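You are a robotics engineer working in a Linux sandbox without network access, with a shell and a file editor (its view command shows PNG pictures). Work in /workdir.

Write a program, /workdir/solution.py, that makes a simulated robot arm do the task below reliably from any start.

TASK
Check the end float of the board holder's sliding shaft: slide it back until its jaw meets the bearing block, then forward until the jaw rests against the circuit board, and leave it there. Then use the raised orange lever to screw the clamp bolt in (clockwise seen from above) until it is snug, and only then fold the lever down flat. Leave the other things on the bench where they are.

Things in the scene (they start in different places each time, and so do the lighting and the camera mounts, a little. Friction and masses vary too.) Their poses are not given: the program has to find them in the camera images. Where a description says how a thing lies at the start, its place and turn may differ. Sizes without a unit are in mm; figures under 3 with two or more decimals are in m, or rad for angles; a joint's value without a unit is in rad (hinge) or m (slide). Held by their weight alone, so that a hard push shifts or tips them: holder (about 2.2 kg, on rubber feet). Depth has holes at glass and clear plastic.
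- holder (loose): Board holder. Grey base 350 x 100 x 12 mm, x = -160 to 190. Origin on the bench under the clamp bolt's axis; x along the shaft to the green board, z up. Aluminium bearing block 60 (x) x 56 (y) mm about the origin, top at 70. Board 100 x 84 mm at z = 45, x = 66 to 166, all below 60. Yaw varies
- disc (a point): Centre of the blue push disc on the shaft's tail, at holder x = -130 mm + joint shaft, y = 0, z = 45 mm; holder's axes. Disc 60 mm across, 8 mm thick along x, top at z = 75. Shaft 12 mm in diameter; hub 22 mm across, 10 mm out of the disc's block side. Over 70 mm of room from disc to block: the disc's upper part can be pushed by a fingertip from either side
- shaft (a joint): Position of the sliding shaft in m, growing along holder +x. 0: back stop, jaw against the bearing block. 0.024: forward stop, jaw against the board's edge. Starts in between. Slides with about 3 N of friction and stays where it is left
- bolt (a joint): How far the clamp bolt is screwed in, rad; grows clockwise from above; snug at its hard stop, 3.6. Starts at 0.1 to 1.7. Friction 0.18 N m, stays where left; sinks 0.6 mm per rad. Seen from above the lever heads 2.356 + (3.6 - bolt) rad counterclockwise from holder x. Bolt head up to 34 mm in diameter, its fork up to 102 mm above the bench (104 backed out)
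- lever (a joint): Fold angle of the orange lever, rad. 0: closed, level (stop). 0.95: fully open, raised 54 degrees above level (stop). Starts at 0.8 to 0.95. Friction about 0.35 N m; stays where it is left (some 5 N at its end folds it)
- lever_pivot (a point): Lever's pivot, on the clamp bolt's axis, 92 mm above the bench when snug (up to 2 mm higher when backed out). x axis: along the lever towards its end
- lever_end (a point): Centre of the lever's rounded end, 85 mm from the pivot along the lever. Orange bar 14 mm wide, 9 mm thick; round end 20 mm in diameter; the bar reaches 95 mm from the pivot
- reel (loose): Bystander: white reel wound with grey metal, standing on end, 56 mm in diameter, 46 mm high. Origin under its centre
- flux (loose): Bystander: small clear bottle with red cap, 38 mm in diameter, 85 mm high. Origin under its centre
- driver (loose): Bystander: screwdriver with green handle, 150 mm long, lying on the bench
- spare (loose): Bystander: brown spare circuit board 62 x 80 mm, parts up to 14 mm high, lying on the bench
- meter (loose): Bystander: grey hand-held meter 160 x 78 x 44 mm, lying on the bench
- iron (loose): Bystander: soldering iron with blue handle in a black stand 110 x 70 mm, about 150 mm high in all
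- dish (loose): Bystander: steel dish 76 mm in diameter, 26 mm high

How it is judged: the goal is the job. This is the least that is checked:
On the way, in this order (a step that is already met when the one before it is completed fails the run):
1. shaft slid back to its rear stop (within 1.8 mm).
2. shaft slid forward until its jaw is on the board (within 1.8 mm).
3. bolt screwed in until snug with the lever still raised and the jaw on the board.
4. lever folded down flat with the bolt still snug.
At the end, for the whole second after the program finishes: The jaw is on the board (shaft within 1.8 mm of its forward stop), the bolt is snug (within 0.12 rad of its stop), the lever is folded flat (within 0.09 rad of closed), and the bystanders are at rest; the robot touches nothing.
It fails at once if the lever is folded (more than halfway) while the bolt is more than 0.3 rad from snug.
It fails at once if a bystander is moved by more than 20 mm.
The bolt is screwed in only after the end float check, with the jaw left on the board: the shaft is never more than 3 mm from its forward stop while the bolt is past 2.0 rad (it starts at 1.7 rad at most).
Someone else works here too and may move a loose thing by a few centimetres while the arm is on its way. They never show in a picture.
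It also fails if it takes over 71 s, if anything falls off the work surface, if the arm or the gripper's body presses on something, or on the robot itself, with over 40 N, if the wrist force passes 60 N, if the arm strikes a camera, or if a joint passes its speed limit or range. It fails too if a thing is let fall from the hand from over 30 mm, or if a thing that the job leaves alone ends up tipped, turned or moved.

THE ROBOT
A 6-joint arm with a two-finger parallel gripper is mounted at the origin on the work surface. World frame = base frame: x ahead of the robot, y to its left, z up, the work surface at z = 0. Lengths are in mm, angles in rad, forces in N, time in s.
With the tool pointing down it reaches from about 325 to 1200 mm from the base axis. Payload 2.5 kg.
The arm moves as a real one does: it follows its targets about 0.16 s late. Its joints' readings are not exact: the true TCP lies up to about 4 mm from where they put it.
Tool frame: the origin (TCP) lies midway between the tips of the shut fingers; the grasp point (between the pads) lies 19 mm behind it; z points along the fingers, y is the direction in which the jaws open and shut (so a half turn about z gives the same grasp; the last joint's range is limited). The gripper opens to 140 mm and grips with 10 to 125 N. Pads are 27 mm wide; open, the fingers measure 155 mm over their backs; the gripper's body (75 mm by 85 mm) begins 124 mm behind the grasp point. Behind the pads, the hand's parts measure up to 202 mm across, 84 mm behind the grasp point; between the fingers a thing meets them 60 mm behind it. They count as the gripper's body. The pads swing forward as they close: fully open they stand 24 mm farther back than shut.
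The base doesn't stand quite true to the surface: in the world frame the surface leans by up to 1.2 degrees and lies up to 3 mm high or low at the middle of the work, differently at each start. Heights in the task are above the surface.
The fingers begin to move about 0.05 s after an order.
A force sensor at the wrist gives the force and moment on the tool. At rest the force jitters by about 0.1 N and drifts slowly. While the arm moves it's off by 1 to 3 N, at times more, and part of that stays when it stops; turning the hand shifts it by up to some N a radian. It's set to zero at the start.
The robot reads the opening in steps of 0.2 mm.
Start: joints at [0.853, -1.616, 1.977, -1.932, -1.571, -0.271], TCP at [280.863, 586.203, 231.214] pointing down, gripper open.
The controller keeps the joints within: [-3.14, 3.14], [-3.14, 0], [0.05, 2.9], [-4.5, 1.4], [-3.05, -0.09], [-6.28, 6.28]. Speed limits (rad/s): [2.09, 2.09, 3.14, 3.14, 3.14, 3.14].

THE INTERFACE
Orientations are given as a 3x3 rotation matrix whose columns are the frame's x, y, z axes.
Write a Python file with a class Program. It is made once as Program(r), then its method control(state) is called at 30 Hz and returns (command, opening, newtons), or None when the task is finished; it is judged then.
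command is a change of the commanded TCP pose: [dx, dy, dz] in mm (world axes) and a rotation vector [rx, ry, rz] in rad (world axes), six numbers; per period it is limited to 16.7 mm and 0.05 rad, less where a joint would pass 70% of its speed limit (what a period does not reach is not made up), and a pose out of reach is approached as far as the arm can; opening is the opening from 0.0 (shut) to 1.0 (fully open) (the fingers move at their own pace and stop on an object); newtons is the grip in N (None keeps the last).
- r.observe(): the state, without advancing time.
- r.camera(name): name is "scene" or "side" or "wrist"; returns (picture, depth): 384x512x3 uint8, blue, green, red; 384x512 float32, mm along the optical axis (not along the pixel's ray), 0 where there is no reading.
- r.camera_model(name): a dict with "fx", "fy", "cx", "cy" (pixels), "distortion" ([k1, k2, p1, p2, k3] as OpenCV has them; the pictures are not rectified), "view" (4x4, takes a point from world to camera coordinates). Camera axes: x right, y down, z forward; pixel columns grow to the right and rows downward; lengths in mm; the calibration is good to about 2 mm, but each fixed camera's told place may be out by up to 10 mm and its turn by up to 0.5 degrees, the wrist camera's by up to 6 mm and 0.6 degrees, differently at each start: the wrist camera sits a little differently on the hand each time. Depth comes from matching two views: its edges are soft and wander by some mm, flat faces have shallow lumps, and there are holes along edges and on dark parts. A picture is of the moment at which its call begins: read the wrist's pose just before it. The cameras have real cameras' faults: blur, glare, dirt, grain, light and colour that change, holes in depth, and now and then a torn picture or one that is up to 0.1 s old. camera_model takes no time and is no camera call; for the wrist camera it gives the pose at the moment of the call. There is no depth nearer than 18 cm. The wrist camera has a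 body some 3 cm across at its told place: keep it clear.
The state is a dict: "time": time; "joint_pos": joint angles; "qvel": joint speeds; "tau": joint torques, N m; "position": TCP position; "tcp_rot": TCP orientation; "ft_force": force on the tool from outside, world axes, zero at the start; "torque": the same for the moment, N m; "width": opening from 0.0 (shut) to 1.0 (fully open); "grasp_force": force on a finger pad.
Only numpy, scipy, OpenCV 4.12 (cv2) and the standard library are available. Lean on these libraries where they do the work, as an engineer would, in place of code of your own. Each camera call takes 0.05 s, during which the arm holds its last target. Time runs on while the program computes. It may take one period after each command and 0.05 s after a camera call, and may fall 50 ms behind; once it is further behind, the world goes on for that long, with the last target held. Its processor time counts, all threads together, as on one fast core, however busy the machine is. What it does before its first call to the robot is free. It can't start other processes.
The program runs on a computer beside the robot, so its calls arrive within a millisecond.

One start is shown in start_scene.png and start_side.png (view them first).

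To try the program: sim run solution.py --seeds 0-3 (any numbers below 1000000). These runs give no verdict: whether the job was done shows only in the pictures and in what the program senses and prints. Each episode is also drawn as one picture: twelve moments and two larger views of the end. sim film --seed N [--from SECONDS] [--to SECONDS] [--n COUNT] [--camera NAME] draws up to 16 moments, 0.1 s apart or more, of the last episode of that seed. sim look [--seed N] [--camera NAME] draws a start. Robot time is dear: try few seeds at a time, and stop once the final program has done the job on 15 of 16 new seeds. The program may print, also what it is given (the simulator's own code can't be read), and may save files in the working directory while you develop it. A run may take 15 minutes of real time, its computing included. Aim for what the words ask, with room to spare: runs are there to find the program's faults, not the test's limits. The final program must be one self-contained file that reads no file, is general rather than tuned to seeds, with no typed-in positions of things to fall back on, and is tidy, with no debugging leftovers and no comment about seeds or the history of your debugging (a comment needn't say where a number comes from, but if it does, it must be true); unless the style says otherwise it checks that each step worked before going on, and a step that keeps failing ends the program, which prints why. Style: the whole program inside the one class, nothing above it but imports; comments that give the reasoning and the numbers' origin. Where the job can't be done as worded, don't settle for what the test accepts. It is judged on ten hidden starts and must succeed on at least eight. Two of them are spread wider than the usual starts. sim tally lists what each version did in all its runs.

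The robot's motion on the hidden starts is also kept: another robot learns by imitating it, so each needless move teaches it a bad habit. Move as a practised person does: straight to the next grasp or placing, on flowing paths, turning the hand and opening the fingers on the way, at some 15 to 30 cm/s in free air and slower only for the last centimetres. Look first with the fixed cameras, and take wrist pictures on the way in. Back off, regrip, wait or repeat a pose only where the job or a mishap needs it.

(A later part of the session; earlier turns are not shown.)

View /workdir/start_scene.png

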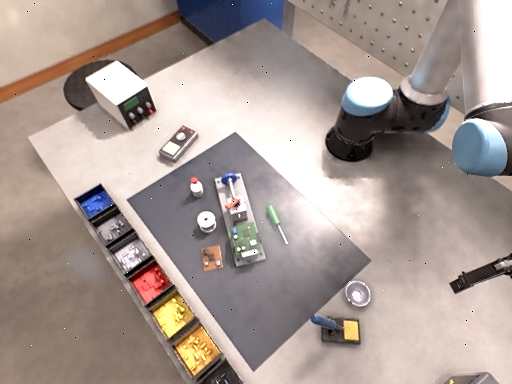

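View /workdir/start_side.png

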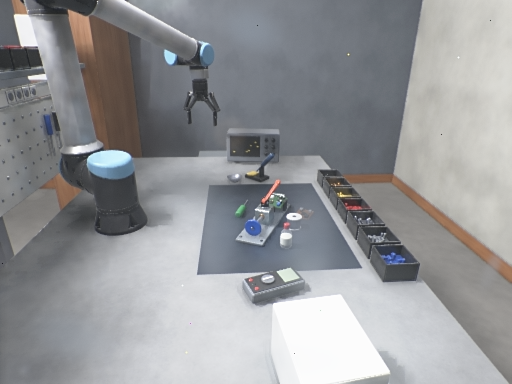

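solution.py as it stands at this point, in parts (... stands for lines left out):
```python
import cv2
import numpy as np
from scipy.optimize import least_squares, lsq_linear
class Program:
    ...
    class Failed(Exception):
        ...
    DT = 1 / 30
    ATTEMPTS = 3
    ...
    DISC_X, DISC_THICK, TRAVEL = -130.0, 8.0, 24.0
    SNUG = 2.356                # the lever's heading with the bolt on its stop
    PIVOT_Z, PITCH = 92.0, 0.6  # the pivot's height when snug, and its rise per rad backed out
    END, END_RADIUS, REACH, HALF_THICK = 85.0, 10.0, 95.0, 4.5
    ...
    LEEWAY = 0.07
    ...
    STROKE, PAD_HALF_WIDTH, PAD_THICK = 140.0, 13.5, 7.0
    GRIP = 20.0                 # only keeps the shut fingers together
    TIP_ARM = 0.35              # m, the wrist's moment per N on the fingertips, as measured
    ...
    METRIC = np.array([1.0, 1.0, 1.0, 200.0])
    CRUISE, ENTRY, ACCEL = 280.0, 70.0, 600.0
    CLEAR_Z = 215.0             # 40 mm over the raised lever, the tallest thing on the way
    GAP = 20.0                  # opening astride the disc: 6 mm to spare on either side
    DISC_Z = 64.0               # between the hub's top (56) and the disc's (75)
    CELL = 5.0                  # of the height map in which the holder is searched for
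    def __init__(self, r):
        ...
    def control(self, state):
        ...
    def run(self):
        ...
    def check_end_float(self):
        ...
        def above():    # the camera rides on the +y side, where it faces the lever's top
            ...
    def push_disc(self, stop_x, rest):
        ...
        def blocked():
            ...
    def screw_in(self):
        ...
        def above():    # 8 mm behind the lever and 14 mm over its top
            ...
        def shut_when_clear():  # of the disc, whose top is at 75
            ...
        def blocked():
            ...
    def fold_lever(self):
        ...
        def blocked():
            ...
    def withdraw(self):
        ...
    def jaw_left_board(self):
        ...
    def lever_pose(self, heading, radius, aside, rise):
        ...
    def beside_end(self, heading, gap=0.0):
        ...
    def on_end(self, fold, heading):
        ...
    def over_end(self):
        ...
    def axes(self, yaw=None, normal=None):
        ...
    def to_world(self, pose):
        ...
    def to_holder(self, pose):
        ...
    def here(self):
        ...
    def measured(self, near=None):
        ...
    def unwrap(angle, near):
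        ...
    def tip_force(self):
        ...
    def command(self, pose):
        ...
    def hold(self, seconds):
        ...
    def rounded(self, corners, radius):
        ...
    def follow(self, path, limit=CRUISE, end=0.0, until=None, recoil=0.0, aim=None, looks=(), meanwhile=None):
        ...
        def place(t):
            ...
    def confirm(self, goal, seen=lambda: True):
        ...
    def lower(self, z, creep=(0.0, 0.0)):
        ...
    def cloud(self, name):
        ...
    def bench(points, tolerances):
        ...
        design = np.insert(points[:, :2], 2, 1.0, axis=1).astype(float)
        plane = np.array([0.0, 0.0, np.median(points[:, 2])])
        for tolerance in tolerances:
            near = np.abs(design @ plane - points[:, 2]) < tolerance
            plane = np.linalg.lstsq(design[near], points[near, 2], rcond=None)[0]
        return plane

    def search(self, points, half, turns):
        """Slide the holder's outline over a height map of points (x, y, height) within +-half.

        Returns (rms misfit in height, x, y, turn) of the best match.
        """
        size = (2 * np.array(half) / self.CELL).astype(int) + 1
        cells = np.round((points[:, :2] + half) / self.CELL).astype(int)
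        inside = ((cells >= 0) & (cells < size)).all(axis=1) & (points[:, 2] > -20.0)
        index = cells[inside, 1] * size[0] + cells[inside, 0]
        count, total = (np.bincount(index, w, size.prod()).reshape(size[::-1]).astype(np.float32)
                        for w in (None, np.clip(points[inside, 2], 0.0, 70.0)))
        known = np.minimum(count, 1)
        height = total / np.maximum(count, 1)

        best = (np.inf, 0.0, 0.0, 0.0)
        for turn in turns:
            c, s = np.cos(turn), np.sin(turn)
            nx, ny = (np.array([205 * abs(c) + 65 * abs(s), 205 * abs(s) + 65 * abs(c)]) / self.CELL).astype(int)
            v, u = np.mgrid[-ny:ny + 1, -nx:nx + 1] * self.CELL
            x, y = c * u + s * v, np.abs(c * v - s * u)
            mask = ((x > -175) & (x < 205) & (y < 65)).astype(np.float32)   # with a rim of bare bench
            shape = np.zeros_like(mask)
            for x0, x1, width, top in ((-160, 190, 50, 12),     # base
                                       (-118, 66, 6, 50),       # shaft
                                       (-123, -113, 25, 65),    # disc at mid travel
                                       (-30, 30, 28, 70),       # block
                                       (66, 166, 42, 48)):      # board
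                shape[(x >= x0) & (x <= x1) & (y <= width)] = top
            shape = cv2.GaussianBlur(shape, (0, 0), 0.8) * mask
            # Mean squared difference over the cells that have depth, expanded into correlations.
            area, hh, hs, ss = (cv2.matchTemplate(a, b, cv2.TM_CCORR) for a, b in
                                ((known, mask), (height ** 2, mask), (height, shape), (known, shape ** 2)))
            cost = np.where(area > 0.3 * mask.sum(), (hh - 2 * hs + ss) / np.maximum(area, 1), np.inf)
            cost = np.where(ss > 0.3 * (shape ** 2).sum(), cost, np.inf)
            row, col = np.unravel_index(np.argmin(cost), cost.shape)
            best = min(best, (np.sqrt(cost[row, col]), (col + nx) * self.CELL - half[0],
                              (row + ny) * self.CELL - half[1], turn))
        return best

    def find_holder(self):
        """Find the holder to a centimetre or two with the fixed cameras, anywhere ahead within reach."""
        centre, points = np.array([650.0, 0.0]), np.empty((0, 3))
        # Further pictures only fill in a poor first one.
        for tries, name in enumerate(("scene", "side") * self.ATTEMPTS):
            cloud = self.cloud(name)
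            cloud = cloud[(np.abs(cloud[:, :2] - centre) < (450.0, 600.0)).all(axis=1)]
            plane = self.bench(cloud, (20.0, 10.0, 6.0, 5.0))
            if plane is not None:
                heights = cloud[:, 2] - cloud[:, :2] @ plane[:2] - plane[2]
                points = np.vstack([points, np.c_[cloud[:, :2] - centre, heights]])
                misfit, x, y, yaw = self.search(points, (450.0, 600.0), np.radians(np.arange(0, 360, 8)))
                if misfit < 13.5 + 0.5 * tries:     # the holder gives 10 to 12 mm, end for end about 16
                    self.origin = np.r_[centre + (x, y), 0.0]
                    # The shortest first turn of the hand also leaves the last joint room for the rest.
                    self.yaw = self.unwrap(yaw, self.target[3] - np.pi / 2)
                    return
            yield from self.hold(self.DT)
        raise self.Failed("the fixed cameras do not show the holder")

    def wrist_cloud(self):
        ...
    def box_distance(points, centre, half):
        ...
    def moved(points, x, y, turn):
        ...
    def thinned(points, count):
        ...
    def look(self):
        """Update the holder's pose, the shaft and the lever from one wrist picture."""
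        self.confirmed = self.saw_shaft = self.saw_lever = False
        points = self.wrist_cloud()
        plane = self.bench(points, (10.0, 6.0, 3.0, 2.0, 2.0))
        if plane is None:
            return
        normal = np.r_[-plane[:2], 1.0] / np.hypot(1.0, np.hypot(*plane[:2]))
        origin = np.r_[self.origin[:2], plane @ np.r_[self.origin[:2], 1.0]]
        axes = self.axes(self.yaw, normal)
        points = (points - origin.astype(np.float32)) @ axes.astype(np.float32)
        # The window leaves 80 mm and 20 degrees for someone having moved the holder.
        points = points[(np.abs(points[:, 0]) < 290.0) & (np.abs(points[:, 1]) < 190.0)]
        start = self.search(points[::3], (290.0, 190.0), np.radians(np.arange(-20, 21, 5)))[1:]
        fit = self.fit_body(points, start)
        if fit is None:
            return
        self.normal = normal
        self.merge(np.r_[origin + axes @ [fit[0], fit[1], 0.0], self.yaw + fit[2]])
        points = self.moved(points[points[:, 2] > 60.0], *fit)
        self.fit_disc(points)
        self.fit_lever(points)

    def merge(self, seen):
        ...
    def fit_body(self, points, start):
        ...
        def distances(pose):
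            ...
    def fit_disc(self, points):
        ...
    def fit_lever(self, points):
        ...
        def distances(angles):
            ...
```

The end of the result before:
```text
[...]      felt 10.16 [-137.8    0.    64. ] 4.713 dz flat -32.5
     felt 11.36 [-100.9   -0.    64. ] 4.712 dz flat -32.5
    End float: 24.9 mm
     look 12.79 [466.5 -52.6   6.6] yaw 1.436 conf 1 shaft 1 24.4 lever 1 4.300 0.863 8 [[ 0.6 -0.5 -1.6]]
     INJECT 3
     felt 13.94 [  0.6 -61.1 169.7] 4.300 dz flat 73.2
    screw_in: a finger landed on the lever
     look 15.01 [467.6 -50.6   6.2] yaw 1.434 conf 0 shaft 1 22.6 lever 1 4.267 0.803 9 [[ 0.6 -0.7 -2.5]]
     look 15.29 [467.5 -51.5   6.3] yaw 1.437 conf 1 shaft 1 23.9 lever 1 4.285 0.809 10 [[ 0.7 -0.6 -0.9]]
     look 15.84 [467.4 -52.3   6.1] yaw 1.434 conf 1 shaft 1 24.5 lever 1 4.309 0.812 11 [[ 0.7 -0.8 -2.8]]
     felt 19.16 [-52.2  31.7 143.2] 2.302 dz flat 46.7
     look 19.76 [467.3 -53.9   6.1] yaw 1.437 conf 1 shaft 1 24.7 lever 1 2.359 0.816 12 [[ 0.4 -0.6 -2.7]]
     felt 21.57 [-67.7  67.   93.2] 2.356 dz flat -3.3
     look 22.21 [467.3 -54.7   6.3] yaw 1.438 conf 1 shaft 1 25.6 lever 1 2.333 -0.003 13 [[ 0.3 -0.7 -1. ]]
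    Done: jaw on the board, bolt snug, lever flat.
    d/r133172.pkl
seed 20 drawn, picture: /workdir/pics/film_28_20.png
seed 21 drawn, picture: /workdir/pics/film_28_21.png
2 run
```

```bash
cd /workdir; sed -n 1,400p solution.py; awk 'length>120' solution.py
```

```text
import cv2
import numpy as np
from scipy.optimize import least_squares, lsq_linear


class Program:
    """Check the shaft's end float, screw the clamp bolt in, fold the lever.

    Nothing is gripped. The holder is held by its weight alone, and a rigid grasp would turn each
    millimetre of error into a force that shifts it, so every part is pushed and every stop is felt.
    Shapes are found in depth only, since the light can leave the colour pictures nearly black.

    A pose is (x, y, z, heading of the tool's x axis), the tool always pointing down. Paths are
    planned in the holder's frame. Units are mm, rad, N and s. Steps are generators that yield one
    command per control period.
    """

    class Failed(Exception):
        """A step kept failing."""

    DT = 1 / 30
    ATTEMPTS = 3

    # The holder, from the task's description.
    DISC_X, DISC_THICK, TRAVEL = -130.0, 8.0, 24.0
    SNUG = 2.356                # the lever's heading with the bolt on its stop
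    PIVOT_Z, PITCH = 92.0, 0.6  # the pivot's height when snug, and its rise per rad backed out
    END, END_RADIUS, REACH, HALF_THICK = 85.0, 10.0, 95.0, 4.5

    # The camera reads the lever to about 0.02 rad; this keeps both bolt (0.12) and fold (0.09) in bounds.
    LEEWAY = 0.07

    # The hand. The pads' thickness was measured in the wrist camera's depth.
    STROKE, PAD_HALF_WIDTH, PAD_THICK = 140.0, 13.5, 7.0
    GRIP = 20.0                 # only keeps the shut fingers together
    TIP_ARM = 0.35              # m, the wrist's moment per N on the fingertips, as measured

    # Motion. One rad of turn counts as 200 mm of path, so that the cruising speed also holds the
    # turn to 1.4 rad/s, under the 1.5 rad/s that commands allow.
    METRIC = np.array([1.0, 1.0, 1.0, 200.0])
    CRUISE, ENTRY, ACCEL = 280.0, 70.0, 600.0
    CLEAR_Z = 215.0             # 40 mm over the raised lever, the tallest thing on the way
    GAP = 20.0                  # opening astride the disc: 6 mm to spare on either side
    DISC_Z = 64.0               # between the hub's top (56) and the disc's (75)
    CELL = 5.0                  # of the height map in which the holder is searched for

    def __init__(self, r):
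        cv2.setNumThreads(1)    # processor time counts for all threads together
        self.r = r
        self.state = r.observe()
        self.target = self.measured(near=0.0)
        self.slack = np.zeros(4)    # part of a correction from the camera not yet made up
        self.speed = 0.0
        self.opening = self.GAP
        self.trail = [(self.state["time"], self.target)]    # the hand's last few measured poses
        self.lifts = [0.0]                                  # the last half second's upward forces
        self.rays = {}
        self.mount_errors = []
        self.sightings = []
        self.origin, self.yaw, self.normal = np.zeros(3), 0.0, np.array([0.0, 0.0, 1.0])
        self.shaft = self.TRAVEL / 2
        self.heading = self.fold = None
        self.confirmed = self.saw_shaft = self.saw_lever = False
        self.job = self.run()

    def control(self, state):
        self.state = state
        self.trail = self.trail[-2:] + [(state["time"], self.measured())]
        self.lifts = self.lifts[-14:] + [state["ft_force"][2]]
        try:
            return next(self.job, None)
        except self.Failed as why:
            print("Stopped:", why)
            return None

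    # ---- The job ----

    def run(self):
        yield from self.find_holder()
        for step in (self.check_end_float, self.screw_in, self.fold_lever):
            for _ in range(self.ATTEMPTS):
                fault = yield from step()
                if not fault:
                    break
                print(f"{step.__name__}: {fault}")
                yield from self.withdraw()
            else:
                raise self.Failed(f"{step.__name__} failed {self.ATTEMPTS} times, last: {fault}")
        if self.jaw_left_board():
            raise self.Failed("the jaw has left the board")
        print("Done: jaw on the board, bolt snug, lever flat.")

    def check_end_float(self):
        """Stand astride the disc, push it back with one pad and forward with the other."""
        def above():    # the camera rides on the +y side, where it faces the lever's top
            return np.array([self.DISC_X + self.shaft, 0.0, 90.0, np.pi / 2])

        here, goal = self.here(), above()
        corner = np.r_[goal[:2], max(min(here[2], self.CLEAR_Z), goal[2] + 1), goal[3]]
        yield from self.follow(self.rounded([here, corner, goal], 90.0), end=self.ENTRY,
                               aim=above, looks=(150.0, 55.0, 4.0))
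        if not (yield from self.confirm(above, lambda: self.saw_shaft)):
            return "no clear view of the disc"
        # A pad landing on the disc's top (75) at the entry speed would pass the wrist's 60 N.
        if (yield from self.lower(self.DISC_Z, creep=(73.0, 82.0))):
            return "a finger landed on something"

        play = (self.GAP - self.DISC_THICK) / 2
        rest = self.tip_force()
        back = yield from self.push_disc(self.DISC_X - play, rest)
        if back is None:
            return "the back stop was not felt where it should be"
        front = yield from self.push_disc(self.DISC_X + self.TRAVEL + play, rest)
        if front is None:
            return "the forward stop was not felt where it should be"
        # Only the two real stops lie the whole travel apart, whatever the camera's error.
        # The fingers' give adds about 1 mm.
        end_float = front - back - 2 * play
        if not -0.7 < end_float - self.TRAVEL < 4.0:
            return f"the stops were {end_float:.1f} mm apart"
        print(f"End float: {end_float:.1f} mm")
        self.shaft = self.TRAVEL

    def push_disc(self, stop_x, rest):
        """Push along the shaft to a stop expected at stop_x; return where it was felt, or None."""
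        here = self.here()
        sense = np.sign(stop_x - here[0])
        path = np.linspace(here, np.r_[stop_x + 6.0 * sense, here[1:]], 80)
        limit = np.where(sense * (stop_x - path[:, 0]) > 2.0, 45.0, 7.0)
        axis = sense * self.axes()[:, 0]

        def blocked():
            # 5.5 N is well over the shaft's 3 N of friction and a quarter of the holder's weight.
            # Away from the stop the limit is higher, to let the tap of first touching the disc pass.
            near = abs(self.to_holder(self.measured())[0] - stop_x) < 4.0
            return (rest - self.tip_force()) @ axis > (5.5 if near else 9.0)

        felt = yield from self.follow(path, limit, until=blocked)
        x = self.here()[0]
        return x if felt and abs(x - stop_x) < 6.0 else None

    def screw_in(self):
        """Push the lever's end round with the shut fingers' back, the hand turning with it."""
        if self.heading is None and not (yield from self.confirm(self.here, lambda: self.saw_lever)):
            return "no clear view of the lever"

        def above():    # 8 mm behind the lever and 14 mm over its top
            return np.r_[self.beside_end(self.heading, 8.0)[:2], self.on_end(self.fold, self.heading)[2] + 14.0,
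                         self.heading - np.pi]

        def shut_when_clear():  # of the disc, whose top is at 75
            if self.to_holder(self.measured())[2] > 85.0:
                self.opening = 0.0

        here, goal = self.here(), above()
        way = [here]
        if here[2] < 80.0:      # still against the disc: ease off it, so as not to rub it in rising
            way.append(here + [-5.0, 0.0, 2.0, 0.0])
        top = goal[2] + 22.0
        way += [np.r_[way[-1][:2], top, here[3]], np.r_[goal[:2], top, goal[3]], goal]
        yield from self.follow(self.rounded(way, 70.0), end=self.ENTRY, aim=above, looks=(6.0,),
                               meanwhile=shut_when_clear)
        if not (yield from self.confirm(above, lambda: not self.jaw_left_board())):
            return "the jaw has left the board" if self.jaw_left_board() else "no clear view of the holder"
        if (yield from self.lower(self.beside_end(self.heading)[2])):
            return "a finger landed on the lever"

        first = self.heading + 8.0 / (self.END * np.cos(self.fold))
        headings = np.linspace(first, self.SNUG - 0.22, 300)
        path = np.array([self.beside_end(h) for h in headings])
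        path += np.outer(np.clip(1 - (first - headings) / 0.3, 0, 1), self.here() - path[0])
        rest, loads = self.tip_force(), []

        def blocked():
            # The stop shows as a rise over the thread's own drag, some 4 N at the lever's end.
            # The margin is small because this high up about twice that could tip the holder.
            heading = self.to_holder(self.measured())[3] + np.pi
            load = (self.tip_force() - rest) @ self.axes() @ [-np.sin(heading), np.cos(heading), 0.0]
            if heading > self.SNUG + 0.15 or not loads:
                loads.append(load)
                return load > 9.0
            return load > max(np.median(loads[-6:]), 3.5) + 1.7

        # Fingers and holder give some 3 mm, so the stop is felt about 0.06 rad past its place.
        felt = yield from self.follow(path, np.where(headings > self.SNUG + 0.03, 250.0, 36.0), until=blocked)
        self.heading = self.here()[3] + np.pi
        if not felt or self.heading > self.SNUG + 0.05:
            return "the bolt's stop was not felt where it should be"

        # Hop onto the lever's end. On the way the camera checks the bolt, as folding can't be undone.
        here, goal = self.here(), self.over_end()
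        clear = self.beside_end(self.heading, 8.0) + [0.0, 0.0, 3.0, 0.0]
        top = goal[2] + 5.0
        way = [here, clear, np.r_[clear[:2], top, here[3]], np.r_[goal[:2], top, goal[3]], goal]
        yield from self.follow(self.rounded(way, 12.0), 120.0, end=25.0, aim=self.over_end, looks=(8.0,))
        if not (yield from self.confirm(self.over_end)):
            return "no clear view of the holder"
        if self.heading > self.SNUG + self.LEEWAY:
            return f"the bolt is {self.heading - self.SNUG:.2f} rad short of snug"

    def fold_lever(self):
        """Press the lever's end down along its arc with the fingertips."""
        here, goal = self.here(), self.over_end()
        if here[2] > goal[2] + 15.0:    # coming back for another try
            if self.heading > self.SNUG + self.LEEWAY:
                fault = yield from self.screw_in()
                if fault:
                    return fault
            else:
                yield from self.follow(self.rounded([here, np.r_[goal[:2], here[2], goal[3]], goal], 20.0), end=25.0)
        folds = np.linspace(self.fold, -0.12, 100)
        path = np.array([self.here()] + [self.on_end(f, self.SNUG) for f in folds])
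        limit = np.r_[40.0, np.where(folds > 0.03, 90.0, 12.0)]
        rest, flat = np.median(self.lifts), self.on_end(0.0, self.SNUG)[2]

        def blocked():
            # 8.5 N is twice what moves the lever near flat. The steep lever takes more, and the
            # sensor errs more at speed, so the limit is higher on the way.
            near = self.to_holder(self.measured())[2] < flat + 5.0
            return self.lifts[-1] - rest > (8.5 if near else 14.0)

        felt = yield from self.follow(path, limit, until=blocked)
        if not felt or self.here()[2] > flat + 5.0:
            return "the lever's stop was not felt where it should be"

        here = self.here()
        yield from self.follow(np.array([here, here + [0.0, 0.0, 60.0, 0.0]]))
        for _ in range(2 * self.ATTEMPTS):
            self.look()
            if self.saw_lever and self.fold < self.LEEWAY and self.heading < self.SNUG + self.LEEWAY:
                return None
            yield from self.hold(0.1)
        if not self.saw_lever:
            return "no clear view of the lever"
        return f"the lever is {self.fold:.2f} rad open, the bolt {self.heading - self.SNUG:.2f} rad short of snug"

    def withdraw(self):
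        """After a mishap: straight up, clear of the holder, and a fresh look."""
        here = self.here()
        yield from self.follow(np.array([here, np.r_[here[:2], max(here[2] + 1.0, 195.0), here[3]]]), 150.0)
        yield from self.hold(0.4)
        self.target = self.measured()   # in case the arm fell short of some command
        self.confirmed, self.sightings = False, []
        if not (yield from self.confirm(self.here)):
            yield from self.find_holder()

    def jaw_left_board(self):
        return self.saw_shaft and self.shaft < self.TRAVEL - 3.0

    # ---- Where the fingertips meet the lever ----

    def lever_pose(self, heading, radius, aside, rise):
        """Pose `aside` counterclockwise of the lever's plane, the camera towards the bolt."""
        c, s = np.cos(heading), np.sin(heading)
        z = self.PIVOT_Z + self.PITCH * (heading - self.SNUG) + rise
        return np.array([radius * c - aside * s, radius * s + aside * c, z, heading - np.pi])

    def beside_end(self, heading, gap=0.0):
        """A pad's back against the round end, the tips 11 mm lower than its centre."""
        return self.lever_pose(heading, self.END * np.cos(self.fold), self.END_RADIUS + self.PAD_THICK + gap,
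                               self.END * np.sin(self.fold) - 11.0)

    def on_end(self, fold, heading):
        """The fingertips on the lever's highest edge.

        The tips run outwards 8 mm per rad faster than that edge. Friction then helps the fold;
        were they to lag, it would jam the steep lever.
        """
        c, s = np.cos(fold), np.sin(fold)
        return self.lever_pose(heading, self.REACH * c - self.HALF_THICK * s - 8.0 * fold, 0.0,
                               self.REACH * s + self.HALF_THICK * c)

    def over_end(self):
        return self.on_end(self.fold, self.SNUG) + [0.0, 0.0, 6.0, 0.0]

    # ---- Frames and senses ----

    def axes(self, yaw=None, normal=None):
        """The holder's axes as columns; z is the leaning bench's normal."""
        yaw, z = (self.yaw, self.normal) if yaw is None else (yaw, normal)
        y = np.cross(z, [np.cos(yaw), np.sin(yaw), 0.0])
        y /= np.linalg.norm(y)
        return np.column_stack([np.cross(y, z), y, z])

    def to_world(self, pose):
        return np.r_[self.origin + self.axes() @ pose[:3], self.yaw + pose[3]]

    def to_holder(self, pose):
        return np.r_[(pose[:3] - self.origin) @ self.axes(), pose[3] - self.yaw]

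    def here(self):
        """The present point of the plan, in the holder's frame."""
        return self.to_holder(self.target - self.slack)

    def measured(self, near=None):
        rot = self.state["tcp_rot"]
        heading = np.arctan2(rot[1, 0], rot[0, 0])
        return np.r_[self.state["position"], self.unwrap(heading, self.target[3] if near is None else near)]

    @staticmethod
    def unwrap(angle, near):
        return near + (angle - near + np.pi) % (2 * np.pi) - np.pi

    def tip_force(self):
        """Level force on the fingertips, from the wrist's moment: in motion far quieter than its force."""
        moment = self.state["torque"]
        return np.array([-moment[1], moment[0], 0.0]) / self.TIP_ARM

    # ---- Motion ----

    def command(self, pose):
        """Step towards a world pose, within a period's limits so that self.target stays true."""
        step = pose - self.target
        step /= max(1.0, np.linalg.norm(step[:3]) / 16.0, abs(step[3]) / 0.0495)
        self.target = self.target + step
        return np.r_[step[:3], 0.0, 0.0, step[3]], self.opening / self.STROKE, self.GRIP

    def hold(self, seconds):
        self.speed = 0.0
        for _ in range(round(seconds / self.DT)):
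            yield self.command(self.target)

    def rounded(self, corners, radius):
        """Points along a polyline whose corners are cut by parabolas."""
        points, u = [corners[0]], np.linspace(0.0, 1.0, 25)[:, None]
        for i in range(1, len(corners) - 1):
            corner, ends = corners[i], []
            for j in (i - 1, i + 1):
                leg = corners[j] - corner
                share = 0.98 if j in (0, len(corners) - 1) else 0.49    # inner legs serve two corners
                ends.append(corner + leg * min(share, radius / (np.linalg.norm(leg[:3]) + 1e-6)))
            points.extend((1 - u) ** 2 * ends[0] + 2 * u * (1 - u) * corner + u ** 2 * ends[1])
        return np.array(points + [corners[-1]])

    def follow(self, path, limit=CRUISE, end=0.0, until=None, recoil=0.0, aim=None, looks=(), meanwhile=None):
        """Run along a path in the holder's frame; return True if `until` stopped it.

        `limit` is the top speed, overall or per point, `end` the speed handed to the next move,
        and `recoil` how far to spring up when stopped.
        A wrist picture is taken at each distance from the end in `looks`; the path then moves
        with the holder and with the goal that `aim` gives. `meanwhile` is called every period.
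        """
        knots = np.r_[0.0, np.cumsum(np.linalg.norm(np.diff(path, axis=0) * self.METRIC, axis=1) + 1e-6)]
        s, ds = np.linspace(0.0, knots[-1], int(knots[-1]) + 4, retstep=True)
        points = np.column_stack([np.interp(s, knots, column) for column in path.T])

        # Fastest speeds that respect the limit, the bends and the acceleration.
        bend = np.linalg.norm(np.gradient(np.gradient(points[:, :3], ds, axis=0), ds, axis=0), axis=1)
        bend = cv2.blur(bend[None], (9, 1))[0]
        v2 = np.minimum(np.interp(s, knots, np.broadcast_to(limit, knots.shape)) ** 2, self.ACCEL / (bend + 1e-9))
        v2[0], v2[-1] = self.speed ** 2, min(v2[-1], end ** 2)
        ramp = 2 * self.ACCEL * s
        v2 = np.minimum(np.minimum.accumulate(v2 - ramp) + ramp, np.minimum.accumulate((v2 + ramp)[::-1])[::-1] - ramp)
        v = np.sqrt(np.maximum(v2, 0.0))
        times = np.r_[0.0, np.cumsum(2 * ds / (v[1:] + v[:-1]))]

        aim = aim or (lambda: 0.0)
        planned = aim()

        def place(t):
            return self.to_world(np.array([np.interp(t, times, column) for column in points.T]) + aim() - planned)

        due = [np.interp(s[-1] - left, s, times) for left in looks if left < s[-1]]
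        t = 0.0
        while t < times[-1] or due:
            if until and until():
                # The target runs 0.16 s ahead of the arm: take that lead back so as not to press on.
                self.slack, self.speed = np.zeros(4), 0.0
                yield self.command(self.measured() + [0.0, 0.0, recoil, 0.0])
                return True
            if meanwhile:
                meanwhile()
            # A picture holds the target for 0.05 s; the steps before and after each make up half.
            if due and t >= due[0]:
                due.pop(0)
                before = place(t)
                self.look()
                self.slack += before - place(t)
                t += 0.025
            t += self.DT
            if due and t >= due[0]:
                t += 0.025
            # Corrections fade in over some 0.2 s, and at no more than 120 mm/s.
            self.slack *= 1 - min(0.2, 4.0 / (np.linalg.norm(self.slack * self.METRIC) + 1e-9))
            yield self.command(place(t) + self.slack)
        self.speed = v[-1]
        return False

    def confirm(self, goal, seen=lambda: True):
        """Pass on at once if the last two pictures agreed; else wait at the goal and look again."""
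        for _ in range(3 * self.ATTEMPTS):
            if self.confirmed and seen() and np.linalg.norm(self.slack[:2]) < 3.5:
                return True
            pose = goal()
            self.slack, self.speed = np.zeros(4), 0.0
            yield from self.follow(np.array([self.here(), pose]), 120.0)
            yield from self.hold(0.2)
            before = self.to_world(goal())
            self.look()
            self.slack = before - self.to_world(goal())
```

```bash
cd /workdir; python3 - <<'E'
s=open('/workdir/solution.py').read()
a="        path += np.outer(np.clip(1 - (first"
assert s.count(a)==1
s=s.replace(a,"        # Start from where the hand is, and join the true arc within 0.3 rad.\n"+a)
a="""        """+'''"""Pass on at once if the last two pictures agreed; else wait at the goal and look again."""'''
assert s.count(a)==1
s=s.replace(a,'''        """Pass on at once if the last pictures agreed and `seen` holds; else wait at the goal and look again."""''')
open('/workdir/solution.py','w').write(s)
E
cat > off3.py <<'E'
exec(open('off2.py').read().split('rng=')[0])
for f in sorted(glob.glob('d/r*')):
    r=R(pickle.load(open(f,'rb'))['pics']); p=P(r); c=p.cloud('scene'); c=c[(abs(c[:,:2]-[650,0])<(450,600)).all(1)]; pl=p.bench(c,(20,10,6,5)); c=np.c_[c[:,:2]-[650,0],c[:,2]-c[:,:2]@pl[:2]-pl[2]]
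    a=np.radians(np.arange(0,360,8)); b=p.search(c,(450.,600.),a); print('%.1f'%b[0],np.array(p.search(c,(450.,600.),a[np.cos(a-b[3])<.8]))-[0,0,0,b[3]])
E
python3 off3.py
```

```text
11.5 [ 17.09 -75.   145.     3.07]
11.2 [  17.08  -35.   -345.      1.4 ]
11.4 [ 14.84  90.   485.    -1.4 ]
11.2 [  16.81 -190.   -455.     -1.4 ]
10.3 [  17.8  -135.    235.      3.07]
11.7 [ 17.37 -95.    75.     3.07]
9.9 [ 12.58  90.   475.    -1.26]
10.8 [  16.87 -130.   -415.      2.09]
10.0 [ 17.07 -30.   150.     3.21]
11.7 [  16.93 -130.   -430.      2.37]
11.6 [ 12.03  85.   495.     5.03]
11.2 [ 13.07  70.   505.     4.61]
```

```bash
cd /workdir; python3 - <<'E'
s=open('/workdir/solution.py').read()
def rep(a,b):
    global s
    assert s.count(a)==1,a
    s=s.replace(a,b)
rep("def search(self, points, half, turns):","def search(self, points, half, turns, cover):")
rep("""        Returns (rms misfit in height, x, y, turn) of the best match.
""","""        A match counts only if the share `cover` of it has depth: a scrap of anything can look like
        a scrap of the holder. Returns (rms misfit in height, x, y, turn) of the best match.
""")
rep("""            cost = np.where(area > 0.3 * mask.sum(), (hh - 2 * hs + ss) / np.maximum(area, 1), np.inf)
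            cost = np.where(ss > 0.3 * (shape ** 2).sum(), cost, np.inf)
""","""            covered = (area > cover * mask.sum()) & (ss > cover * (shape ** 2).sum())
            cost = np.where(covered, (hh - 2 * hs + ss) / np.maximum(area, 1), np.inf)
""")
rep("np.radians(np.arange(0, 360, 8)))","np.radians(np.arange(0, 360, 8)), 0.7)")
rep("np.radians(np.arange(-20, 21, 5)))[1:]","np.radians(np.arange(-20, 21, 5)), 0.3)[1:]")
open('/workdir/solution.py','w').write(s)
E
cat > off3.py <<'E'
exec(open('off2.py').read().split('rng=')[0])
def pts(p,n):
    c=p.cloud(n); c=c[(abs(c[:,:2]-[650,0])<(450,600)).all(1)]; pl=p.bench(c,(20,10,6,5)); return np.c_[c[:,:2]-[650,0],c[:,2]-c[:,:2]@pl[:2]-pl[2]]
a=np.radians(np.arange(0,360,8))
for f in sorted(glob.glob('d/r*'))+sorted(glob.glob('d/g*')):
    g=pickle.load(open(f,'rb')); r=R(g['pics'] if 'pics' in g else [(n,*g[n],g['st']) for n in ('scene','side')]); p=P(r); c=pts(p,'scene'); cs=[c]
    if 'pics' not in g: r.k=1; cs.append(np.vstack([c,pts(p,'side')]))
    for c in cs:
      b0=p.search(c,(450.,600.),a,.7); o=[]
      e=c[np.hypot(c[:,0]-b0[1],c[:,1]-b0[2])>120]
      for cv in (.5,.6,.7,.75,.8):
        o.append('%.1f/%.1f'%(p.search(c,(450.,600.),a,cv)[0],min(p.search(e,(450.,600.),a,cv)[0],p.search(c,(450.,600.),a[np.cos(a-b0[3])<.8],cv)[0])))
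      print(f,np.array(b0[1:]),*o)
E
python3 off3.py
```

```text
d/r129184.pkl [-85.    30.     1.54] 11.5/14.2 11.5/16.0 11.5/17.1 11.5/17.1 11.5/17.1
d/r130149.pkl [-60.   165.     2.09] 11.2/14.1 11.2/16.8 11.2/17.1 11.2/17.1 11.2/17.3
d/r130952.pkl [-150.    -75.      1.54] 11.4/14.8 11.4/17.3 11.4/17.3 11.4/17.3 15.7/17.3
d/r131104.pkl [-60.     5.     1.82] 11.2/15.1 11.2/16.8 11.2/16.9 11.2/17.4 11.2/17.4
d/r131756.pkl [-145.     90.      1.54] 10.3/14.6 10.3/16.9 10.3/17.8 10.3/17.8 10.3/17.8
d/r131875.pkl [-135.    -35.      1.26] 11.7/14.3 11.7/16.9 11.7/17.4 11.7/17.4 11.7/17.4
d/r132033.pkl [-165.     0.     1.4] 9.9/14.9 9.9/17.4 9.9/17.4 9.9/17.4 9.9/17.4
d/r132171.pkl [-115.    -65.      1.68] 10.8/15.4 10.8/16.9 10.8/17.0 10.8/17.0 11.4/17.0
d/r132370.pkl [-30.     5.     1.54] 10.0/14.8 10.0/17.1 10.0/17.1 10.0/17.1 10.0/17.1
d/r133172.pkl [-185.   -50.     1.4] 11.7/15.6 11.7/16.9 11.7/16.9 11.7/17.3 14.0/17.3
d/r133572.pkl [-80.   -70.     1.12] 11.6/14.7 11.6/17.2 11.6/17.6 11.6/17.7 11.6/17.7
d/r134821.pkl [-25.    50.     1.54] 11.2/14.7 11.2/16.4 11.2/17.4 11.2/17.4 11.2/18.0
d/g0.pkl [-30.     5.     1.54] 10.0/14.9 10.0/16.9 10.0/16.9 10.0/16.9 10.0/17.1
d/g0.pkl [-25.     5.     1.54] 11.2/14.9 11.2/16.8 11.2/17.2 11.2/17.2 11.2/17.2
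d/g1.pkl [-80.   -70.     1.12] 11.6/15.2 11.6/17.3 11.6/17.3 11.6/17.7 11.6/17.7
d/g1.pkl [-75.   -65.     1.12] 11.8/14.9 11.8/17.4 11.8/17.5 11.8/17.5 11.8/17.5
d/g2.pkl [-60.   165.     2.09] 11.1/14.1 11.1/16.8 11.1/17.3 11.1/17.3 11.1/17.4
d/g2.pkl [-60.   165.     2.09] 11.0/13.8 11.0/16.5 11.0/17.4 11.0/17.4 11.0/17.4
d/g3.pkl [-60.     5.     1.82] 11.1/15.1 11.1/17.0 11.1/17.1 11.1/17.4 11.1/17.4
d/g3.pkl [-60.     5.     1.82] 10.6/14.6 10.6/16.8 10.6/16.8 10.6/16.8 10.6/16.8
d/g4.pkl [-150.    165.      1.54] 11.0/14.1 11.0/16.4 11.0/17.2 11.0/17.4 11.0/17.4
d/g4.pkl [-150.    165.      1.54] 10.6/14.3 10.6/15.9 10.6/17.3 10.6/17.3 10.6/17.3
d/g5.pkl [-85.   130.     1.26] 10.6/13.9 10.6/16.8 10.6/17.2 10.6/17.2 10.6/17.2
d/g5.pkl [-85.   135.     1.26] 10.7/14.6 10.7/17.1 10.7/17.1 10.7/17.1 10.7/17.1
d/g6.pkl [-70.    -5.     0.84] 11.6/15.8 11.6/17.3 11.6/17.3 11.6/17.3 11.6/17.4
d/g6.pkl [-70.   -10.     0.98] 11.4/15.2 11.4/16.9 11.4/16.9 11.4/16.9 11.4/16.9
d/g7.pkl [-140.     80.      1.26] 11.0/14.3 11.0/16.4 11.0/17.1 11.0/17.1 11.0/17.1
d/g7.pkl [-140.     85.      1.26] 11.1/14.6 11.1/16.7 11.1/17.0 11.1/17.0 11.1/17.0
```

```bash
cd /workdir; sed -i 's/360, 8)), 0.7)/360, 8)), 0.65)/; s/# the holder gives 10 to 12 mm, end for end about 16/# the holder gives 10 to 12 mm, false matches 16 and up/' solution.py; awk 'length>120' solution.py; sim run solution.py --seeds 100-107
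```

```text
seed 100: ran (16.81 s, 0.06 s of it while the program computed)
  peaks (forces smoothed over 0.04 s; joint_speed as a share of its limit): {'wrist_N': 10.54, 'joint_speed': 0.41}
  printed:
    End float: 25.0 mm
    Done: jaw on the board, bolt snug, lever flat.
seed 101: ran (17.11 s, 0.06 s of it while the program computed)
  peaks (forces smoothed over 0.04 s; joint_speed as a share of its limit): {'wrist_N': 10.62, 'joint_speed': 0.37}
  printed:
    End float: 24.9 mm
    Done: jaw on the board, bolt snug, lever flat.
seed 102: ran (17.07 s, 0.06 s of it while the program computed)
  peaks (forces smoothed over 0.04 s; joint_speed as a share of its limit): {'wrist_N': 10.74, 'joint_speed': 0.39}
  printed:
    End float: 24.8 mm
    Done: jaw on the board, bolt snug, lever flat.
seed 103: ran (17.77 s, 0.06 s of it while the program computed)
  peaks (forces smoothed over 0.04 s; joint_speed as a share of its limit): {'wrist_N': 11.54, 'joint_speed': 0.4}
  printed:
    End float: 24.9 mm
    Done: jaw on the board, bolt snug, lever flat.
seed 104: ran (16.53 s, 0.05 s of it while the program computed)
  peaks (forces smoothed over 0.04 s; joint_speed as a share of its limit): {'wrist_N': 10.82, 'joint_speed': 0.39}
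  printed:
    End float: 24.9 mm
    Done: jaw on the board, bolt snug, lever flat.
seed 105: ran (17.77 s, 0.06 s of it while the program computed)
  peaks (forces smoothed over 0.04 s; joint_speed as a share of its limit): {'wrist_N': 10.47, 'joint_speed': 0.37}
  printed:
    End float: 24.9 mm
    Done: jaw on the board, bolt snug, lever flat.
seed 106: ran (18.07 s, 0.06 s of it while the program computed)
  peaks (forces smoothed over 0.04 s; joint_speed as a share of its limit): {'wrist_N': 11.34, 'joint_speed': 0.37}
  printed:
    End float: 24.9 mm
    Done: jaw on the board, bolt snug, lever flat.
seed 107: ran (18.07 s, 0.06 s of it while the program computed)
  peaks (forces smoothed over 0.04 s; joint_speed as a share of its limit): {'wrist_N': 10.46, 'joint_speed': 0.37}
  printed:
    End float: 24.9 mm
    Done: jaw on the board, bolt snug, lever flat.
seed 100 drawn, picture: /workdir/pics/film_36_100.png
seed 101 drawn, picture: /workdir/pics/film_36_101.png
seed 102 drawn, picture: /workdir/pics/film_36_102.png
seed 103 drawn, picture: /workdir/pics/film_36_103.png
seed 104 drawn, picture: /workdir/pics/film_36_104.png
seed 105 drawn, picture: /workdir/pics/film_36_105.png
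seed 106 drawn, picture: /workdir/pics/film_36_106.png
seed 107 drawn, picture: /workdir/pics/film_36_107.png
8 run
```

```bash
cd /workdir; sim run solution.py --seeds 108-115 | grep -v drawn; python3 - <<'E'
import cv2,glob,numpy as np
im=[cv2.imread(glob.glob(f'pics/film_*_{s}.png')[0]) for s in range(100,116)]
w=[i[675:1075,50:550] for i in im]
cv2.imwrite('a.png',np.vstack([np.hstack(w[k:k+4]) for k in range(0,16,4)]))
w=[np.hstack([cv2.resize(i[40:200,50:210],None,fx=1.5,fy=1.5),cv2.resize(i[490:650,950:1110],None,fx=1.5,fy=1.5)]) for i in im]
cv2.imwrite('b.png',np.vstack([np.hstack(w[k:k+4]) for k in range(0,16,4)]))
E
sim tally
```

View /workdir/a.png

View /workdir/b.png

```text
seed 108: ran (17.18 s, 0.07 s of it while the program computed)
  peaks (forces smoothed over 0.04 s; joint_speed as a share of its limit): {'wrist_N': 9.92, 'joint_speed': 0.39}
  printed:
    End float: 24.8 mm
    Done: jaw on the board, bolt snug, lever flat.
seed 109: ran (17.42 s, 0.07 s of it while the program computed)
  peaks (forces smoothed over 0.04 s; joint_speed as a share of its limit): {'wrist_N': 10.27, 'joint_speed': 0.39}
  printed:
    End float: 24.9 mm
    Done: jaw on the board, bolt snug, lever flat.
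seed 110: ran (16.57 s, 0.06 s of it while the program computed)
  peaks (forces smoothed over 0.04 s; joint_speed as a share of its limit): {'wrist_N': 10.46, 'joint_speed': 0.39}
  printed:
    End float: 24.8 mm
    Done: jaw on the board, bolt snug, lever flat.
seed 111: ran (18.52 s, 0.07 s of it while the program computed)
  peaks (forces smoothed over 0.04 s; joint_speed as a share of its limit): {'wrist_N': 10.58, 'joint_speed': 0.38}
  printed:
    End float: 24.7 mm
    Done: jaw on the board, bolt snug, lever flat.
seed 112: ran (16.87 s, 0.05 s of it while the program computed)
  peaks (forces smoothed over 0.04 s; joint_speed as a share of its limit): {'wrist_N': 10.9, 'joint_speed': 0.41}
  printed:
    End float: 24.8 mm
    Done: jaw on the board, bolt snug, lever flat.
seed 113: ran (16.37 s, 0.05 s of it while the program computed)
  peaks (forces smoothed over 0.04 s; joint_speed as a share of its limit): {'wrist_N': 12.79, 'joint_speed': 0.43}
  printed:
    End float: 25.0 mm
    Done: jaw on the board, bolt snug, lever flat.
seed 114: ran (16.47 s, 0.05 s of it while the program computed)
  peaks (forces smoothed over 0.04 s; joint_speed as a share of its limit): {'wrist_N': 10.28, 'joint_speed': 0.42}
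  printed:
    End float: 24.9 mm
    Done: jaw on the board, bolt snug, lever flat.
seed 115: ran (17.44 s, 0.06 s of it while the program computed)
  peaks (forces smoothed over 0.04 s; joint_speed as a share of its limit): {'wrist_N': 10.29, 'joint_speed': 0.4}
  printed:
    End float: 24.9 mm
    Done: jaw on the board, bolt snug, lever flat.
8 run
version 1, grab.py: 8 runs, on seeds 0-7; peak wrist force 0 N, highest fall 0 mm, largest shift of a thing to be left alone 0 mm
version 2, grab2.py: 4 runs, on seeds 0-3; peak wrist force 1 N, highest fall 0 mm, largest shift of a thing to be left alone 0 mm
version 3, dev.py: 2 runs, on seeds 0-1; peak wrist force 11 N, highest fall 0 mm, largest shift of a thing to be left alone 0 mm
version 4, dev.py: 4 runs, on seeds 0-3; peak wrist force 12 N, highest fall 0 mm, largest shift of a thing to be left alone 0 mm
version 5, dev.py: 6 runs, on seeds 10-15; peak wrist force 12 N, highest fall 0 mm, largest shift of a thing to be left alone 0 mm
version 6, dev.py: 1 runs, on seeds 20; peak wrist force 61 N, highest fall 0 mm, largest shift of a thing to be left alone 0 mm
version 7, dev.py: 1 runs, on seeds 21; peak wrist force 12 N, highest fall 0 mm, largest shift of a thing to be left alone 0 mm
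version 8, dev.py: 2 runs, on seeds 20-21; peak wrist force 25 N, highest fall 0 mm, largest shift of a thing to be left alone 0 mm
version 9, solution.py as it stands: 16 runs, on seeds 100-115; peak wrist force 13 N, highest fall 0 mm, largest shift of a thing to be left alone 0 mm
```

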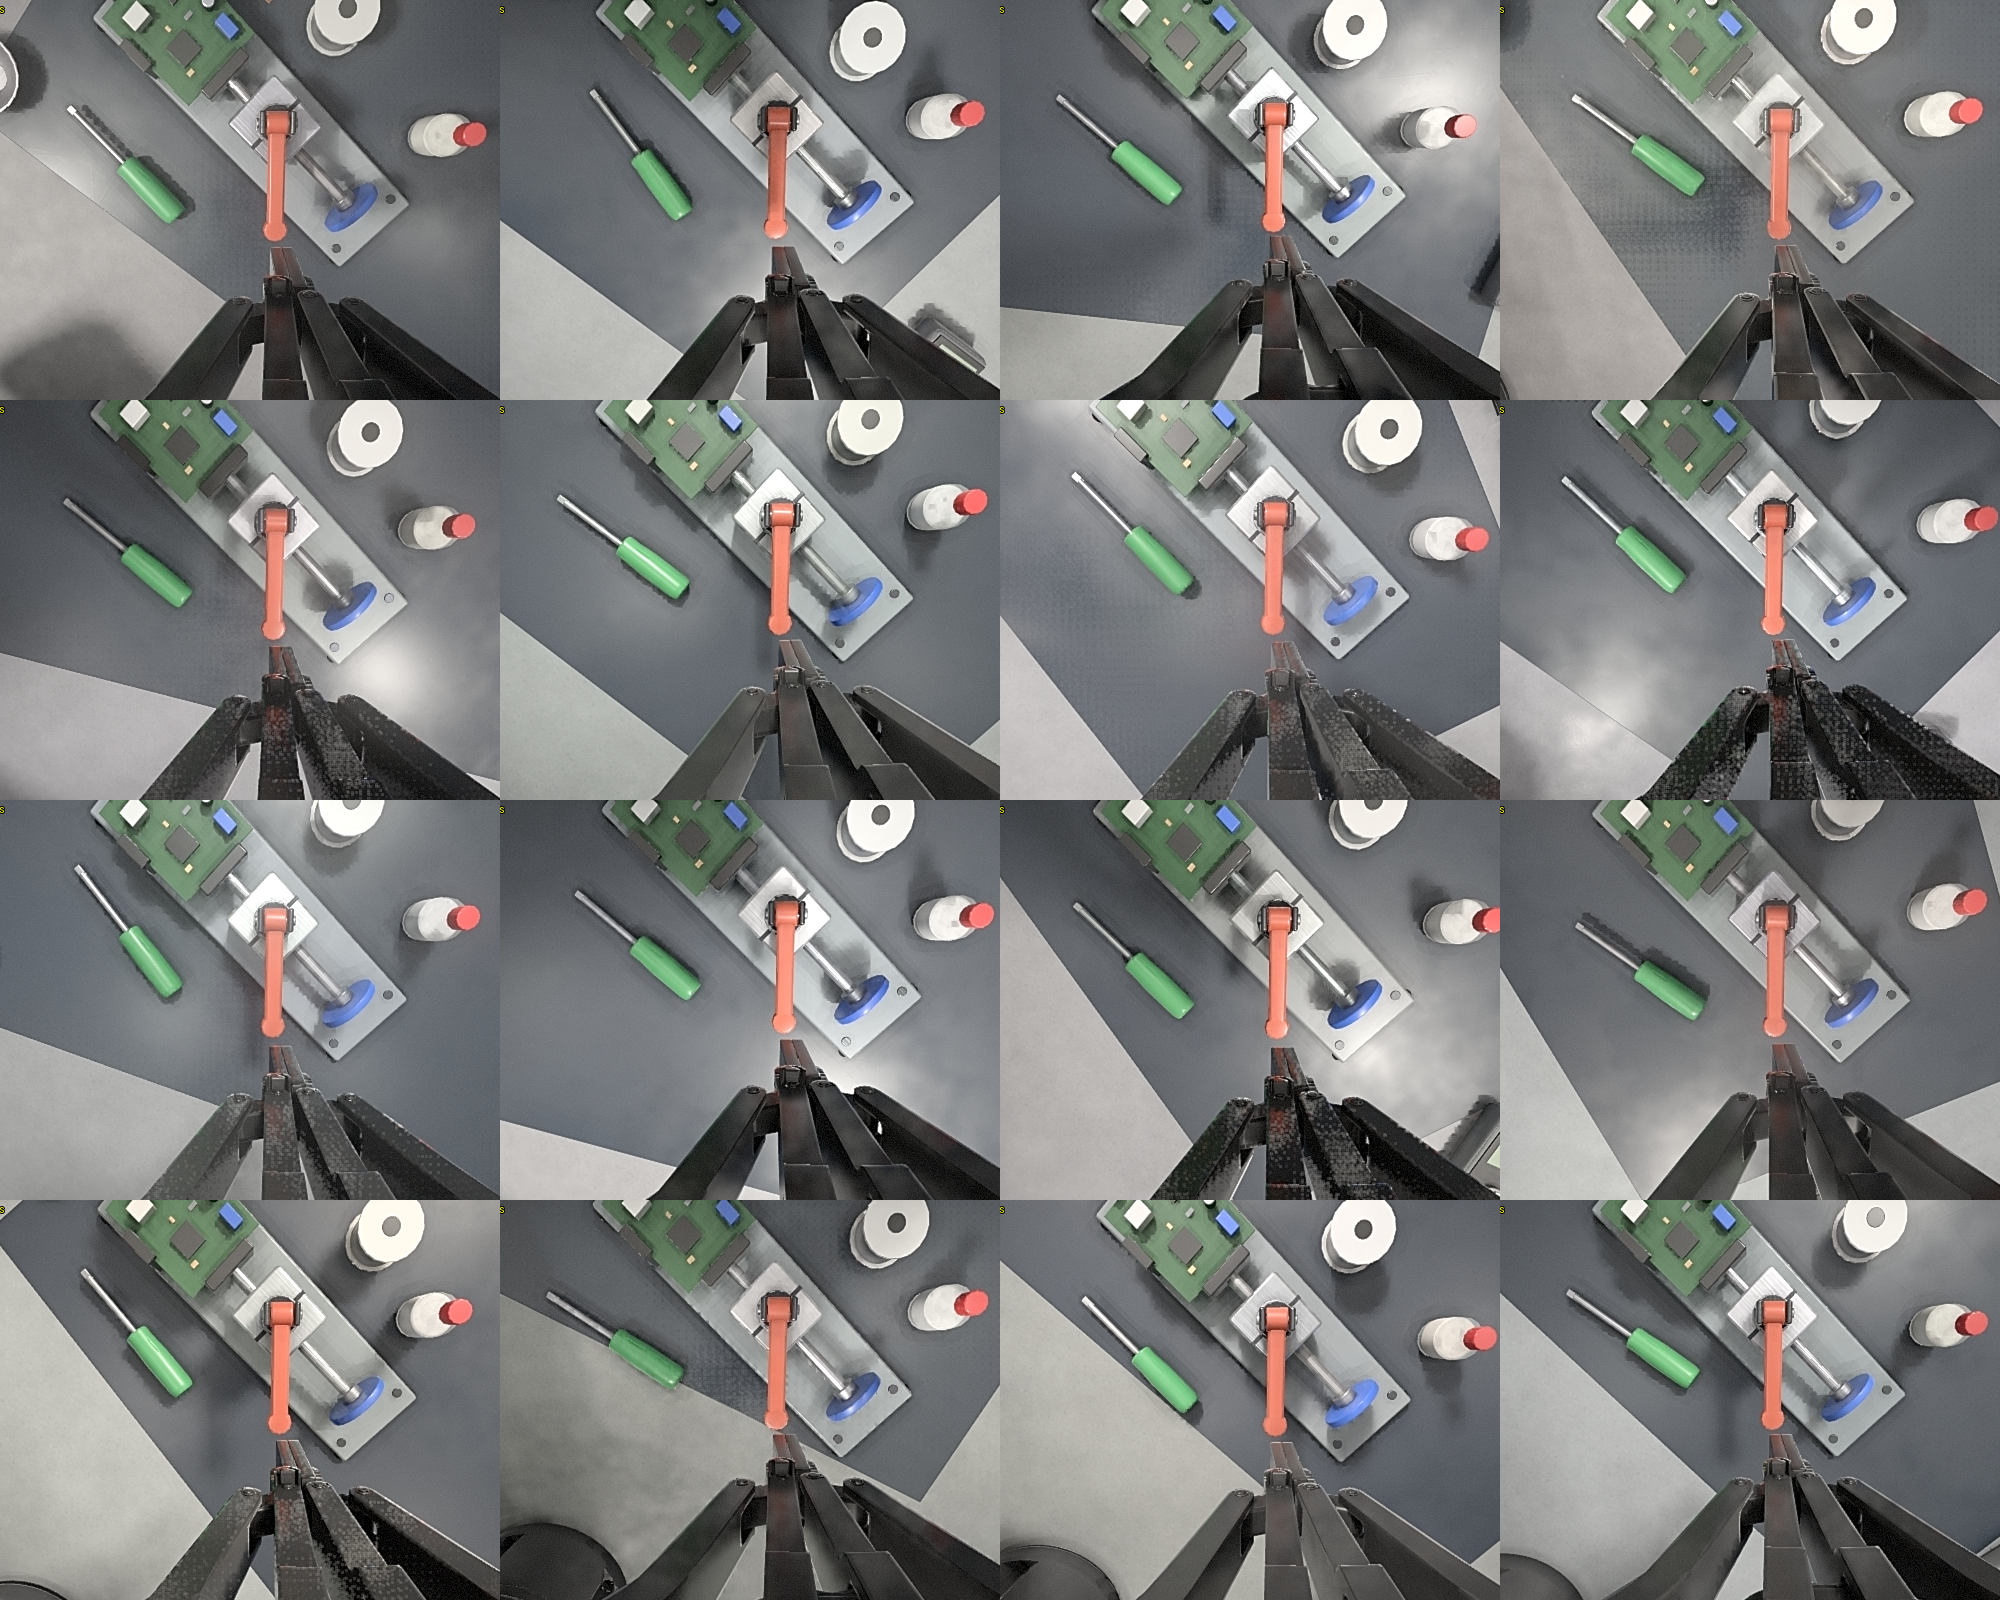

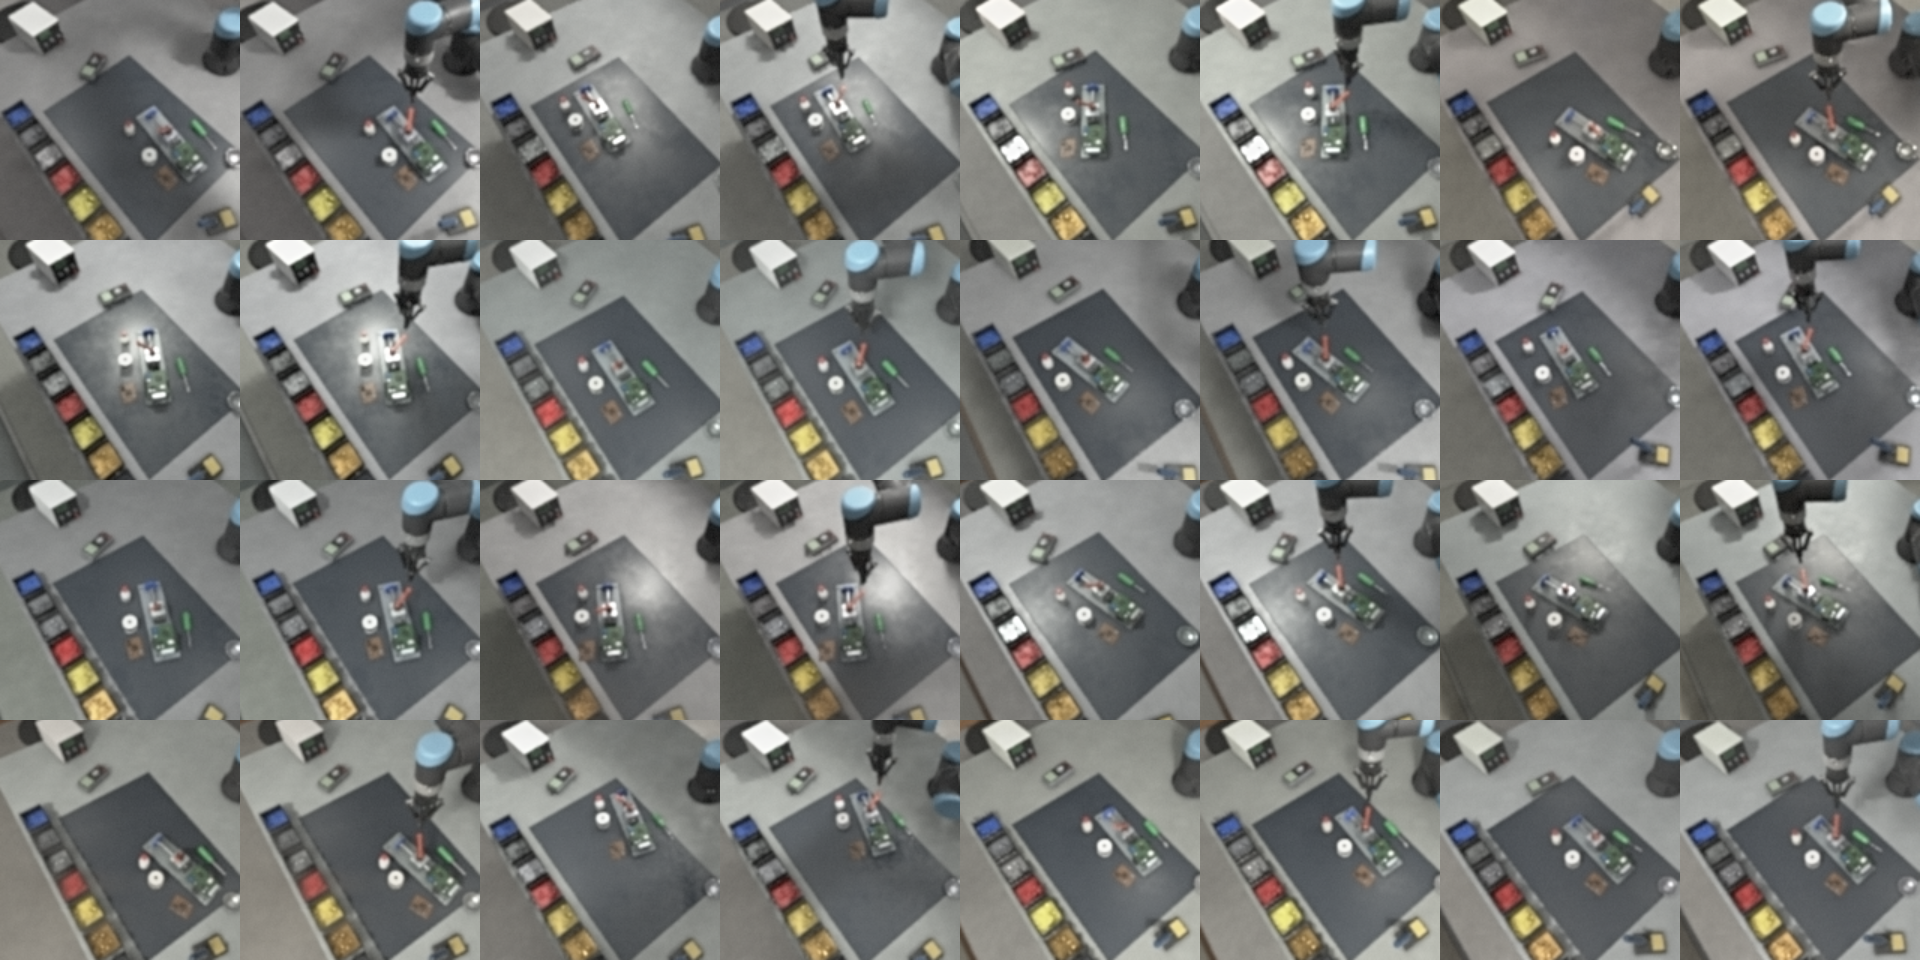

